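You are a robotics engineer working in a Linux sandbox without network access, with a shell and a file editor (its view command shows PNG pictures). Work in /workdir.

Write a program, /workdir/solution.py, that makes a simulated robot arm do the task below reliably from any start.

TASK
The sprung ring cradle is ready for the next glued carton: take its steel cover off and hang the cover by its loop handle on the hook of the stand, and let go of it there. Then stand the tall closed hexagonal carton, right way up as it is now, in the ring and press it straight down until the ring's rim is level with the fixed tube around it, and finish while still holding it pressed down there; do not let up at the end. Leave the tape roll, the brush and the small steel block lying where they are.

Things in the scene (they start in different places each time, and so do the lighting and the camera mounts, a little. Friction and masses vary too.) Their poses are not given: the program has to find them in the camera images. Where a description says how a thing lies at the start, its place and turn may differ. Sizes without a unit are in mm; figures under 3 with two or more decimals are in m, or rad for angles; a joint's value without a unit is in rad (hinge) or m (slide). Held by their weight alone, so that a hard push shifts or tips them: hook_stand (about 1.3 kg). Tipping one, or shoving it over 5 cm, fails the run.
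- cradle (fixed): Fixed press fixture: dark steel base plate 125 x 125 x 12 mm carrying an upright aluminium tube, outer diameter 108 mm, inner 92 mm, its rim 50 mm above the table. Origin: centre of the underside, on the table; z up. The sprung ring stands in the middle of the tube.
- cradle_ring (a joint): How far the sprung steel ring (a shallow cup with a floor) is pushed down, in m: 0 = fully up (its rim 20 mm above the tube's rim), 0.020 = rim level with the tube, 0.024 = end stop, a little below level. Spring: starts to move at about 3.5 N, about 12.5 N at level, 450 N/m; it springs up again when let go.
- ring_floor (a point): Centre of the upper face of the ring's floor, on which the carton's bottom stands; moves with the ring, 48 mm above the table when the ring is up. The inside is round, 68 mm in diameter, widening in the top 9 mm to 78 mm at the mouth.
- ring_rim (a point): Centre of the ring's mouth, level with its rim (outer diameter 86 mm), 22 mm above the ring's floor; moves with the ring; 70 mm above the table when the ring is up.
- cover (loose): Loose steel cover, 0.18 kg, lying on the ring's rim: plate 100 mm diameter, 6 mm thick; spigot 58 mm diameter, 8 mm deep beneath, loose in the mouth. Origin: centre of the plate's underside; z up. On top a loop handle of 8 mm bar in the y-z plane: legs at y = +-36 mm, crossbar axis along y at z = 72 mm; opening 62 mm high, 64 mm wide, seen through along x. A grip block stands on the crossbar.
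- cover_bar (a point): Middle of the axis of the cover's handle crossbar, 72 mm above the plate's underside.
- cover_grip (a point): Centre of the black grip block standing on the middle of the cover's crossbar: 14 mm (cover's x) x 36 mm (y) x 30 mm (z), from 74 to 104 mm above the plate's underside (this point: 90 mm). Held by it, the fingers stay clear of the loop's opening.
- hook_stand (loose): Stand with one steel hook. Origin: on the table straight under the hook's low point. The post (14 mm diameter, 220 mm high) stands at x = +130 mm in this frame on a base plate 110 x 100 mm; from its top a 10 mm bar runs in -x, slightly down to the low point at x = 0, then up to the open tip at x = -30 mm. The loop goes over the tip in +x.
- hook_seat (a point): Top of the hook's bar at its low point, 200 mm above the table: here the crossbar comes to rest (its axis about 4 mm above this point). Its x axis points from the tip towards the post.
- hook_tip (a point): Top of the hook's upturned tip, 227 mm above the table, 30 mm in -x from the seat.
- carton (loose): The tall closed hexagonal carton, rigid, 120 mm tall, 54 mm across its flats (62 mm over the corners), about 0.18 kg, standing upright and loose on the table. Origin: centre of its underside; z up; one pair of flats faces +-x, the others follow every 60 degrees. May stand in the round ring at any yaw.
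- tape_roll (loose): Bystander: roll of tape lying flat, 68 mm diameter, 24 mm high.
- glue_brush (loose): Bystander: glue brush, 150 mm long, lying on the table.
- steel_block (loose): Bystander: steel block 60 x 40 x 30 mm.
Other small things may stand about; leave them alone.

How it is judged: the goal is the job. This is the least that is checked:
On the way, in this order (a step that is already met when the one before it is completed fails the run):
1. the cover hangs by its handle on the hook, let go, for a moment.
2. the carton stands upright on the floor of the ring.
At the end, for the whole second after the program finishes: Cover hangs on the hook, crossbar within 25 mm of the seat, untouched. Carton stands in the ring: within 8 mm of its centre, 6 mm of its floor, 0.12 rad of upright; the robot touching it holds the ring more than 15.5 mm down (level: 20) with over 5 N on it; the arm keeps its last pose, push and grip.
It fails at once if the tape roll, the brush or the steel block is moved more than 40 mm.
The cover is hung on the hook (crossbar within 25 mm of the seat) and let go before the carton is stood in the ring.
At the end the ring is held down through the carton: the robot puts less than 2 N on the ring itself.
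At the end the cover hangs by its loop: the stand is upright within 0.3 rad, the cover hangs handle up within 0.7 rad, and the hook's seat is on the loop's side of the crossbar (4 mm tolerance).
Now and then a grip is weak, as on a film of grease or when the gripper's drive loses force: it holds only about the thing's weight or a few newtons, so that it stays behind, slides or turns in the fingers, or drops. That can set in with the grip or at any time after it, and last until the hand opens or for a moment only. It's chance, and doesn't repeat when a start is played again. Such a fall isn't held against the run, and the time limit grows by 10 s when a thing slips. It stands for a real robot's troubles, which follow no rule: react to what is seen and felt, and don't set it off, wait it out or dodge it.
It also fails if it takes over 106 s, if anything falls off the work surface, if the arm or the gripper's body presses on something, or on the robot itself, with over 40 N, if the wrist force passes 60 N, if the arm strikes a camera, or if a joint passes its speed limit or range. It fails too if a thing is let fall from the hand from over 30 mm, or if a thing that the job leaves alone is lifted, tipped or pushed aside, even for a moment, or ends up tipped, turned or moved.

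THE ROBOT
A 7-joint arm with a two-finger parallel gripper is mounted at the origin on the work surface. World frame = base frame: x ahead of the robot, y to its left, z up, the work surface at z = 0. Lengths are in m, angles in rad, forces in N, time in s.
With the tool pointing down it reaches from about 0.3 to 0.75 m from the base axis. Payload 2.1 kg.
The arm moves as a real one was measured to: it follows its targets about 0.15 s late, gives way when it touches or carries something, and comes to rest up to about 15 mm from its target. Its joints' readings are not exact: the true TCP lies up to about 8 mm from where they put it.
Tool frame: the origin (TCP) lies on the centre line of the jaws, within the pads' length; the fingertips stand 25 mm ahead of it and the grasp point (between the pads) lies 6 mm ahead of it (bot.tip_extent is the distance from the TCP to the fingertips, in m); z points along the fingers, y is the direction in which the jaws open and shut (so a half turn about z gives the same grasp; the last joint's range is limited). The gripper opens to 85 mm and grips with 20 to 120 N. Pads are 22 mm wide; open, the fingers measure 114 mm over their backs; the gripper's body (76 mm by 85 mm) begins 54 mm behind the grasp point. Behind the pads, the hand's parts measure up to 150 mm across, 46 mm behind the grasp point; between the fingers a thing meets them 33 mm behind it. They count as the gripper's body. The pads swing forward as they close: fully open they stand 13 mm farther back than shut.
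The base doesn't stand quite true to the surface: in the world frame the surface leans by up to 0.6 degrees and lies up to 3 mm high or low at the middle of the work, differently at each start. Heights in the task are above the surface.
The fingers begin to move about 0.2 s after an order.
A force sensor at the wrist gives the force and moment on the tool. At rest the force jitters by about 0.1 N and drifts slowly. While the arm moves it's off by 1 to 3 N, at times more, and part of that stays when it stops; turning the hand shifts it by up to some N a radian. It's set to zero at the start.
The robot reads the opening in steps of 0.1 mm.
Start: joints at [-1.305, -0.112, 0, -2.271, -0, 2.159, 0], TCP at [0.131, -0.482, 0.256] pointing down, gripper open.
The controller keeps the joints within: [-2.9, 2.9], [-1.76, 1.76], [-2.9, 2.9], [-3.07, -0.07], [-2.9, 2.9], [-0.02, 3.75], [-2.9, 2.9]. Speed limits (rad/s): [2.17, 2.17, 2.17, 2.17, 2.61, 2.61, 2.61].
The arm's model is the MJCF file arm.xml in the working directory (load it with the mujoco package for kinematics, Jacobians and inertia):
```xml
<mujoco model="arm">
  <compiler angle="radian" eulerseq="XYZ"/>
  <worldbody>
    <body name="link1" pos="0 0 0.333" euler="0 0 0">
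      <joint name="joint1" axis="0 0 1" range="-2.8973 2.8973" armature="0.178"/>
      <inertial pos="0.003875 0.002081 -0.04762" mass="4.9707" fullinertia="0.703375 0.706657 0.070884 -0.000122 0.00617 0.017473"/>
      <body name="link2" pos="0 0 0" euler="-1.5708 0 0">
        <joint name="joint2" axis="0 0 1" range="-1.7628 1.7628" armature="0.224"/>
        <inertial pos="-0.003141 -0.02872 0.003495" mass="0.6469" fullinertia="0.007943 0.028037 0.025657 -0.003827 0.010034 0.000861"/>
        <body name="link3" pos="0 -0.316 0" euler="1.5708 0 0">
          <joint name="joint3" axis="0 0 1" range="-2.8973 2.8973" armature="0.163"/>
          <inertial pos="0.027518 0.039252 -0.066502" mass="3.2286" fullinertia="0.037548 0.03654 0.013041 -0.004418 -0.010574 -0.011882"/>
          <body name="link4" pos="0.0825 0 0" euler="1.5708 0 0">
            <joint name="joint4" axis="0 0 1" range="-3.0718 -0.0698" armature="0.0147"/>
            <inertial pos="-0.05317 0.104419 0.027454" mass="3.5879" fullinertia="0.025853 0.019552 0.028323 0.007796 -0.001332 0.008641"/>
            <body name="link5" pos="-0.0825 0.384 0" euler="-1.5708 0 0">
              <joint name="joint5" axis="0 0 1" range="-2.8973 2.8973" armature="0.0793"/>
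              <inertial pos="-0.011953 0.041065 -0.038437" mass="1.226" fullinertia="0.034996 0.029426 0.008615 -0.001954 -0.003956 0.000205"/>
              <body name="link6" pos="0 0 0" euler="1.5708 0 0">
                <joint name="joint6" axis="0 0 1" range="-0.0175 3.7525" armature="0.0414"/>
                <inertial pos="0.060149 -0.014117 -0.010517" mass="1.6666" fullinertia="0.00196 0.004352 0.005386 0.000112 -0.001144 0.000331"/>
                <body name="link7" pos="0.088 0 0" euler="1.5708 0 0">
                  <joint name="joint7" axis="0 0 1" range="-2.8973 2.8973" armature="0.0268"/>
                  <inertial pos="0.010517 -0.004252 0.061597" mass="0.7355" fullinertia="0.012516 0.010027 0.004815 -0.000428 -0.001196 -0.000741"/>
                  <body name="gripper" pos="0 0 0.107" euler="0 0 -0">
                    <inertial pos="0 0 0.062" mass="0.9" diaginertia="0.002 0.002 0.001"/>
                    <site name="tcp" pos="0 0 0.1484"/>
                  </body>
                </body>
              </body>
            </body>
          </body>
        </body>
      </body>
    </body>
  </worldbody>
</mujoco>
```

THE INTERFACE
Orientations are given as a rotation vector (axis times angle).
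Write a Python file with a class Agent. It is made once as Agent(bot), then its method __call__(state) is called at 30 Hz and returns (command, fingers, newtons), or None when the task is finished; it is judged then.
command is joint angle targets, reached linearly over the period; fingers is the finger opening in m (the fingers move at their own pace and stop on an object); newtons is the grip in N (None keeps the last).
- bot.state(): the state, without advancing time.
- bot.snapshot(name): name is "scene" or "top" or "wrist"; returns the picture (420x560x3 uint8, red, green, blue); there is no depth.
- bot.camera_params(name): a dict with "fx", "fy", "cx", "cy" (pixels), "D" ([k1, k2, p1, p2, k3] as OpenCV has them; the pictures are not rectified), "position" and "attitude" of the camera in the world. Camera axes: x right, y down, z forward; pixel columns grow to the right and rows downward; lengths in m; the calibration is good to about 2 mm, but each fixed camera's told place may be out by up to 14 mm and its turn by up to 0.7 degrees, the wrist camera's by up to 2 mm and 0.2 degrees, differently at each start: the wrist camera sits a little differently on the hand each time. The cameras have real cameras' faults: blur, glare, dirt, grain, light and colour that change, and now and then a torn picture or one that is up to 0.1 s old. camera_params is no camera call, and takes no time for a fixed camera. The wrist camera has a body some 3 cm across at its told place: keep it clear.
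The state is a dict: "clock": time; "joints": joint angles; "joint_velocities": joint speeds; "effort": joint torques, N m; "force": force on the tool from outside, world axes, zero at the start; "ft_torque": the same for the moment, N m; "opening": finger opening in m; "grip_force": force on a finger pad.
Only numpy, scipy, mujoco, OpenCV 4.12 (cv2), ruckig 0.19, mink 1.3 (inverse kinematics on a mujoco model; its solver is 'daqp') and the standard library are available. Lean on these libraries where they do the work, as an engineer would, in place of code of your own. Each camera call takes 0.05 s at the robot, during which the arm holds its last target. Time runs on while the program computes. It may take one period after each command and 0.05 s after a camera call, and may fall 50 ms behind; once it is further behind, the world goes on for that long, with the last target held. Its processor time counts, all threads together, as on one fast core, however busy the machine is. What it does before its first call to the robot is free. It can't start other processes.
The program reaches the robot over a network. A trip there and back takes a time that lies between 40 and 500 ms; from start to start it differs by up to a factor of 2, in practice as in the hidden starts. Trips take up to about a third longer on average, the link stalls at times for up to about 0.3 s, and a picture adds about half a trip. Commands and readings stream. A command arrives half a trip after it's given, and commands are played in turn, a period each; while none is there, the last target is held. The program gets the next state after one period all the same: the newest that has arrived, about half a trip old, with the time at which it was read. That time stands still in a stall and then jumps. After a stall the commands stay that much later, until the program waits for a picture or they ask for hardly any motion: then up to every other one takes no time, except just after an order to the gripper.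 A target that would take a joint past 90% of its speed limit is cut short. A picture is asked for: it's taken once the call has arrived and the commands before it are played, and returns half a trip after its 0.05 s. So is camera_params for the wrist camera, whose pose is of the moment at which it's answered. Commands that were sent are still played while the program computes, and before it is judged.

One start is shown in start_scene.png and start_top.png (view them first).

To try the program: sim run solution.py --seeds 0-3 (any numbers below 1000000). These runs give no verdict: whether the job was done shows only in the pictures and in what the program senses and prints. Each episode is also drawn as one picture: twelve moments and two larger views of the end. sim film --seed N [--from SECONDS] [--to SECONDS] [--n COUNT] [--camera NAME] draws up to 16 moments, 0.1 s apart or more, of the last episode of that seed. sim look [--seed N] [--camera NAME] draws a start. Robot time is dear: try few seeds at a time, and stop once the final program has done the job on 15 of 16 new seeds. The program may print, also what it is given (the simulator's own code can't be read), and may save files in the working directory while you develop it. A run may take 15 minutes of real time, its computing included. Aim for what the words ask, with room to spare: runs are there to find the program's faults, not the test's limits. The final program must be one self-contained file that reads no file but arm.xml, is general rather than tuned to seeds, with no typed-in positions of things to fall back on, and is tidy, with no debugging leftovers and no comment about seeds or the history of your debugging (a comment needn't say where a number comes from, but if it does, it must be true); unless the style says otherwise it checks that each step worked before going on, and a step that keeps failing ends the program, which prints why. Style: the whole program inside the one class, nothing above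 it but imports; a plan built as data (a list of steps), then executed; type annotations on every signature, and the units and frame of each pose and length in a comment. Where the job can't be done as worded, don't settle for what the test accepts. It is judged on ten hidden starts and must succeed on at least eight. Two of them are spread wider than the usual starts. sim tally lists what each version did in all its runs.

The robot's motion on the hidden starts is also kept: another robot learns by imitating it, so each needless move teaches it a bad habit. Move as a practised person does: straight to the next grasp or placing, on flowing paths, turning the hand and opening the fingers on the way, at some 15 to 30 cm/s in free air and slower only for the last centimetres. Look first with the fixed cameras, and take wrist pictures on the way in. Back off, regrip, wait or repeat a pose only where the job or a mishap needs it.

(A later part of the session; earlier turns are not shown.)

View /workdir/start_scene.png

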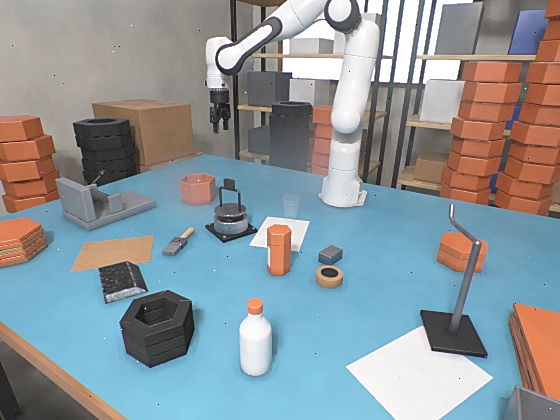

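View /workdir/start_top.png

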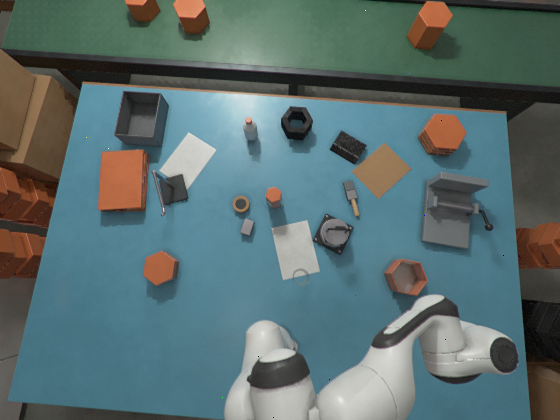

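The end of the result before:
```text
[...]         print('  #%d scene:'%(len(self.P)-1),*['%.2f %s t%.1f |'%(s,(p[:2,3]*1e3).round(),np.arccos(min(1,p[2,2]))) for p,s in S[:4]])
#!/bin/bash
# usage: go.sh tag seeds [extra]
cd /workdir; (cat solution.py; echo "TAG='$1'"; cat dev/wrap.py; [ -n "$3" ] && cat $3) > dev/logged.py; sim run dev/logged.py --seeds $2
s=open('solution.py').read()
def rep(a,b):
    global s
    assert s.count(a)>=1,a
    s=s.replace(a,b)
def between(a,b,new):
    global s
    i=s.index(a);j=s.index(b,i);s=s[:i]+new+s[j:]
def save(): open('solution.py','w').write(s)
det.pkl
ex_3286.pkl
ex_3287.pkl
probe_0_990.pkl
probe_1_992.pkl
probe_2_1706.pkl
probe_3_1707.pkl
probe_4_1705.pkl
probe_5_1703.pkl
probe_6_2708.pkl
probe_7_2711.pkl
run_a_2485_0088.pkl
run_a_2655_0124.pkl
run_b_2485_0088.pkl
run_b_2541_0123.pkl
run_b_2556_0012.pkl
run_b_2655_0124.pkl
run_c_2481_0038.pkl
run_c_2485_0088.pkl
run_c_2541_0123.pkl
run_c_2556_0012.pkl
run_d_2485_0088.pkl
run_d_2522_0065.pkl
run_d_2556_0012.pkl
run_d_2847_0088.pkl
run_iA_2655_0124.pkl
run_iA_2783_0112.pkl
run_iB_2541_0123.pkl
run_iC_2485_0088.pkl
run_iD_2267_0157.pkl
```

```bash
cd /workdir && sed -n 236,346p solution.py; echo ......; sed -n 789,866p solution.py
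```

```text
        x, y, z = self.crossbar(self.goal @ self.in_hand)
        legs = [(carried_to(0.004, 0, self.COVER_THREADED), self.NEAR)]
        if not (-0.04 < x < 0.13 and abs(y) < 0.035 and abs(z) < 0.06):
            # From ahead the held cover hides the stand, so the stand is measured from its side.
            beside = carried_to(-0.04, np.copysign(0.17, y), self.COVER_THREADED)
            if abs(y) < 0.12 and -0.12 < x < 0.0:
                yield from self.move((self.pose(-0.06 * self.poses["stand"][:3, 0]) @ self.goal, self.NEAR))
            yield from self.travel(beside, hang=self.HOLD["cover"] + 0.008, lift=min(beside[2, 3] - self.goal[2, 3], 0.15))
            yield from self.sight(self.fit_stand)
            legs = [(carried_to(-0.11, 0, self.COVER_THREADED), self.FAST),
                    (carried_to(-0.08, 0, self.COVER_THREADED), self.NEAR),
                    (carried_to(0.004, 0, self.COVER_THREADED), self.NEAR)]
        yield from self.move(*legs, until=lambda: np.linalg.norm(self.push()) > 6.0)
        if np.linalg.norm(self.push()) > 6.0:
            raise self.Mishap("the cover bumped into the hook")
        yield from self.sight(self.fit_hook)
        yield from self.move((carried_to(0.004, 0, self.COVER_SEATED + 0.025), self.SLOW),
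                             (carried_to(0.004, 0, self.COVER_SEATED + 0.006), self.SLOW),
                             (carried_to(0.004, 0, self.COVER_SEATED - 0.014), self.CREEP),
                             until=lambda: seated() or np.linalg.norm(self.push()) > 5.0)
        if not seated():
            raise self.Mishap("the crossbar did not come to rest on the hook")
        self.poses["stand"] = self.raised(self.poses["stand"], height())
        yield from self.release()
        yield from self.move((self.backed(self.goal, 0.05), self.FAST))
        yield from self.sight(self.fit_hanging)
        self.hung = self.hangs(self.poses["cover"])
        if not self.hung:
            raise self.Mishap("it hangs askew or off the seat")

    def take_carton(self) -> Motion:
        """Looks at the carton from just above it and grips it across a pair of flats."""
        def fit(view: Agent.View) -> None:
            guesses = self.turned(self.poses["carton"], np.pi / 6)
            carton = self.locate("carton", guesses, view, 0.036, self.ON_TABLE, rise=0.004)
            self.poses["carton"] = self.homes["carton"] = self.upright(carton, self.HOLD["carton"])

        def grasp() -> np.ndarray:
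            """Across the flats that need the least turn of the hand."""
            return self.grasp("carton", np.round((yaw - self.yaw(self.poses["carton"])) * 3 / np.pi) * np.pi / 3)

        yaw = (self.bearing(self.poses["carton"]) + self.bearing(self.poses["cradle"])) / 2
        self.fingers = self.OPEN
        yield from self.travel(self.backed(self.poses["carton"] @ grasp(), 0.07), hang=0.025, drop=0.04)
        yaw = self.yaw(self.goal)
        yield from self.sight(fit)
        yield from self.grip("carton", grasp(), self.WIDTH["carton"])

    def insert_carton(self) -> Motion:
        """Carries the carton over the ring, measures both in one picture and lowers it to the ring's floor."""
        def carried_to(z: float) -> np.ndarray:
            """TCP pose that puts the carton's underside at height z on the cradle's axis."""
            return self.holding_at(self.pose(self.poses["cradle"][:3, 3] + [0, 0, z], yaw))

        def fit(view: Agent.View) -> None:
            self.measure_in_hand(view)
            guesses = [self.raised(self.poses["cradle"], height) for height in (-0.006, -0.002, 0.002)]
            cradle = self.locate("cradle", guesses, view, 0.012, self.ALIGNED)
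            self.poses["cradle"] = self.upright(cradle, self.RING_RIM)

        yaw = self.yaw(self.goal @ self.in_hand)
        above = carried_to(self.RING_RIM + 0.032)
        if np.linalg.norm((above - self.goal)[:2, 3]) < 0.03:
            yield from self.move((self.backed(self.goal, 0.04), self.NEAR), (above, self.NEAR))
        else:
            yield from self.travel(above, hang=self.HOLD["carton"], lift=0.11, drop=0.02)
        yield from self.sight(fit)
        yield from self.move((carried_to(self.RING_RIM + 0.012), 0.08), (carried_to(self.RING_FLOOR), 0.04),
                             until=lambda: np.linalg.norm(self.push()) > 16.0)
        if np.linalg.norm(self.push()) > 16.0:
            raise self.Mishap("it struck the cradle")

    def press_carton(self) -> Motion:
        """Presses until the spring's force says that the ring is level, and checks that against the depth.

        A carton that loads the spring too early sits on the ring's mouth: it is lifted and moved the way the mouth
        pushed it. One that loads it too late is sliding up between the pads, and is followed until it takes the load.
        """
        # Heights of the TCP: with the carton on the ring's floor, and the lowest that a sliding carton explains.
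        standing = self.goal[2, 3]
        lowest = self.poses["cradle"][2, 3] + self.RING_FLOOR - self.TRAVEL + self.HOLD["carton"] - 0.022
        expected = level = standing - self.TRAVEL
        full = self.PRELOAD + self.RATE * self.TRAVEL
        steady = caught = nudges = 0
        for _ in range(round(10.0 / self.PERIOD)):
            push = self.push()
            loaded = push[2] > self.PRELOAD + 1.0
            felt = self.hand[2, 3] - (full - push[2]) / self.RATE  # where the spring's force puts the level
            caught = caught + 1 if loaded and felt > expected + 0.0065 else 0
            if caught == 8:
                nudges += 1
                if nudges == 3:
                    raise self.Mishap("it is caught on the ring's mouth")
                nudge = np.r_[0.003 * push[:2] / np.linalg.norm(push[:2]), standing - self.goal[2, 3]]
                again, self.load = self.pose(nudge) @ self.goal, -self.WEIGHT
                yield from self.move((self.raised(again, 0.022), self.SLOW))
                yield from self.move((again, 0.03))
                continue
            if loaded and not caught:
                level = felt - np.clip((felt - expected) / 2, 0.0, 0.0015)
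            elif not loaded and self.hand[2, 3] < level + self.TRAVEL / 2:
                level = self.hand[2, 3] - self.TRAVEL / 2
            to_go = max(self.goal[2, 3] - max(level, lowest), 0.0)
            self.goal = self.raised(self.goal, -min(to_go, 0.025 * self.PERIOD))
            self.load = max(full - self.RATE * to_go, 0.0) - self.WEIGHT
            steady = steady + 1 if not caught and push[2] > full - 0.5 and self.hand[2, 3] < level + 0.001 else 0
            if steady == 10:
                return
            yield self.command()
        raise self.Mishap(f"the ring pushes back with only {self.push()[2]:.1f} N")

......
        cradle = self.poses["cradle"]
        if name == "cover":
            fixtures = [self.turned(self.raised(cradle, self.RING_RIM), np.pi / 2), self.on_hook()]
        else:
            upright = self.turned(self.raised(cradle, self.RING_FLOOR), np.pi / 6)
            fixtures = [upright, [self.shifted(pose, np.array([0, 0, 0.006, 0.25 * np.cos(way), 0.25 * np.sin(way), 0]))
                                  for pose in upright[::4] for way in np.arange(8) * np.pi / 4]]
        caught = [self.best_fit(name, guesses, view, self.grid(radius, step=0.003), self.FREE) for guesses in fixtures]
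        return max((rated(*fit) for fit in loose + caught), key=lambda fit: fit[1])

    def spot_fallen(self, name: str) -> None:
        """Looks with the scene camera for where a thing has gone; edges that were there at the start do not count."""
        view = self.look("scene")
        new = {key: vars(view)[key] - vars(self.start_view)[key] for key in ("edges", "soft_edges")}
        spots = self.lost_at[:2, 3] + np.array(list(product((-0.17, 0.0, 0.17), repeat=2)))
        loose = [self.sweep(name, SimpleNamespace(**{**vars(view), **new}), spot) for spot in spots]
        pose, merit = self.best_lie(name, view, loose, 0.04)
        if merit > 0.35:
            self.lost_at = pose @ self.pose([0, 0, 0.04])

    def search_fallen(self, name: str, view: View) -> None:
        """Finds a lost thing in a wrist picture from overhead."""
        pose, merit = self.best_lie(name, view, [self.sweep(name, view, self.lost_at[:2, 3])], 0.024)
        if merit < 0.35:
            raise self.Mishap(f"the {name} is not to be seen")
        self.poses[name] = pose

    def check_lid(self, view: View) -> None:
        """Points the z of a fallen carton to the end with the lid, known by its dark seam."""
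        carton = self.poses["carton"]
        if carton[2, 2] > 0.8:
            return
        ways = np.linspace(0, 2 * np.pi, 60, endpoint=False)
        radii = 0.027 / np.cos(ways % (np.pi / 3) - np.pi / 6)
        rim = (radii[:, None] * np.c_[np.cos(ways), np.sin(ways)]) @ carton[:3, :2].T
        rim = rim[rim @ (view.eye - carton[:3, 3]) > 0.35 * 0.03 * np.linalg.norm(view.eye - carton[:3, 3])]

        def seam(height: float) -> float:
            """Depth of the darkest line around the carton near this height on its z."""
            along = (height + np.arange(-0.010, 0.0101, 0.001))[:, None, None] * carton[:3, 2]
            pixels = self.project(view, carton[:3, 3] + rim + along).astype(np.float32)
            red = cv2.remap(view.image[..., 0], pixels, None, cv2.INTER_CUBIC)
            return float(np.median(np.minimum(red[:-8], red[8:]) - red[4:-4], axis=1).max())

        if seam(0.120 - self.CARTON_SEAM) > seam(self.CARTON_SEAM):
            self.poses["carton"] = carton @ self.pose([0, 0, 0.120]) @ self.DOWN

    # ---------------------------------------------------------------- vision

    def look(self, camera: str) -> View:
        params = self.bot.camera_params(camera)
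        return self.make_view(self.bot.snapshot(camera), params, self.camera_pose(params), [])

    def sight(self, fit: Callable[[View], None]) -> Generator[np.ndarray, None, View]:
        """Lets the arm come to rest, takes a wrist picture and hands it to `fit`; a bad picture is taken again."""
        for last in (False, True):
            yield from self.hold(0.3)
            picture = self.bot.snapshot("wrist")
            self.forces.clear()
            self.rest_forces = []
            self.read(self.bot.state())
            self.watch_grip()
            self.sent.extendleft([self.sent[0]] * round(self.lag))
            pad = self.pose([0, self.state["opening"] / 2, 0])
            fingers = [("finger", self.hand @ self.pose([0, 0, 0], turn) @ pad) for turn in (0.0, np.pi)]
            view = self.make_view(picture, self.wrist, self.hand @ self.mount, [("palm", self.hand), *fingers])
            try:
                fit(view)
                break
            except self.Mishap:
                if last:
                    raise
        return view

    def make_view(self, picture: np.ndarray, params: dict, camera: np.ndarray,
                  blinds: list[tuple[str, np.ndarray]]) -> View:
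        """A rectified picture's features, its camera, and the (shape, pose) pairs that hide part of it."""
        matrix = np.array([[params["fx"], 0, params["cx"]], [0, params["fy"], params["cy"]], [0, 0, 1]])
```

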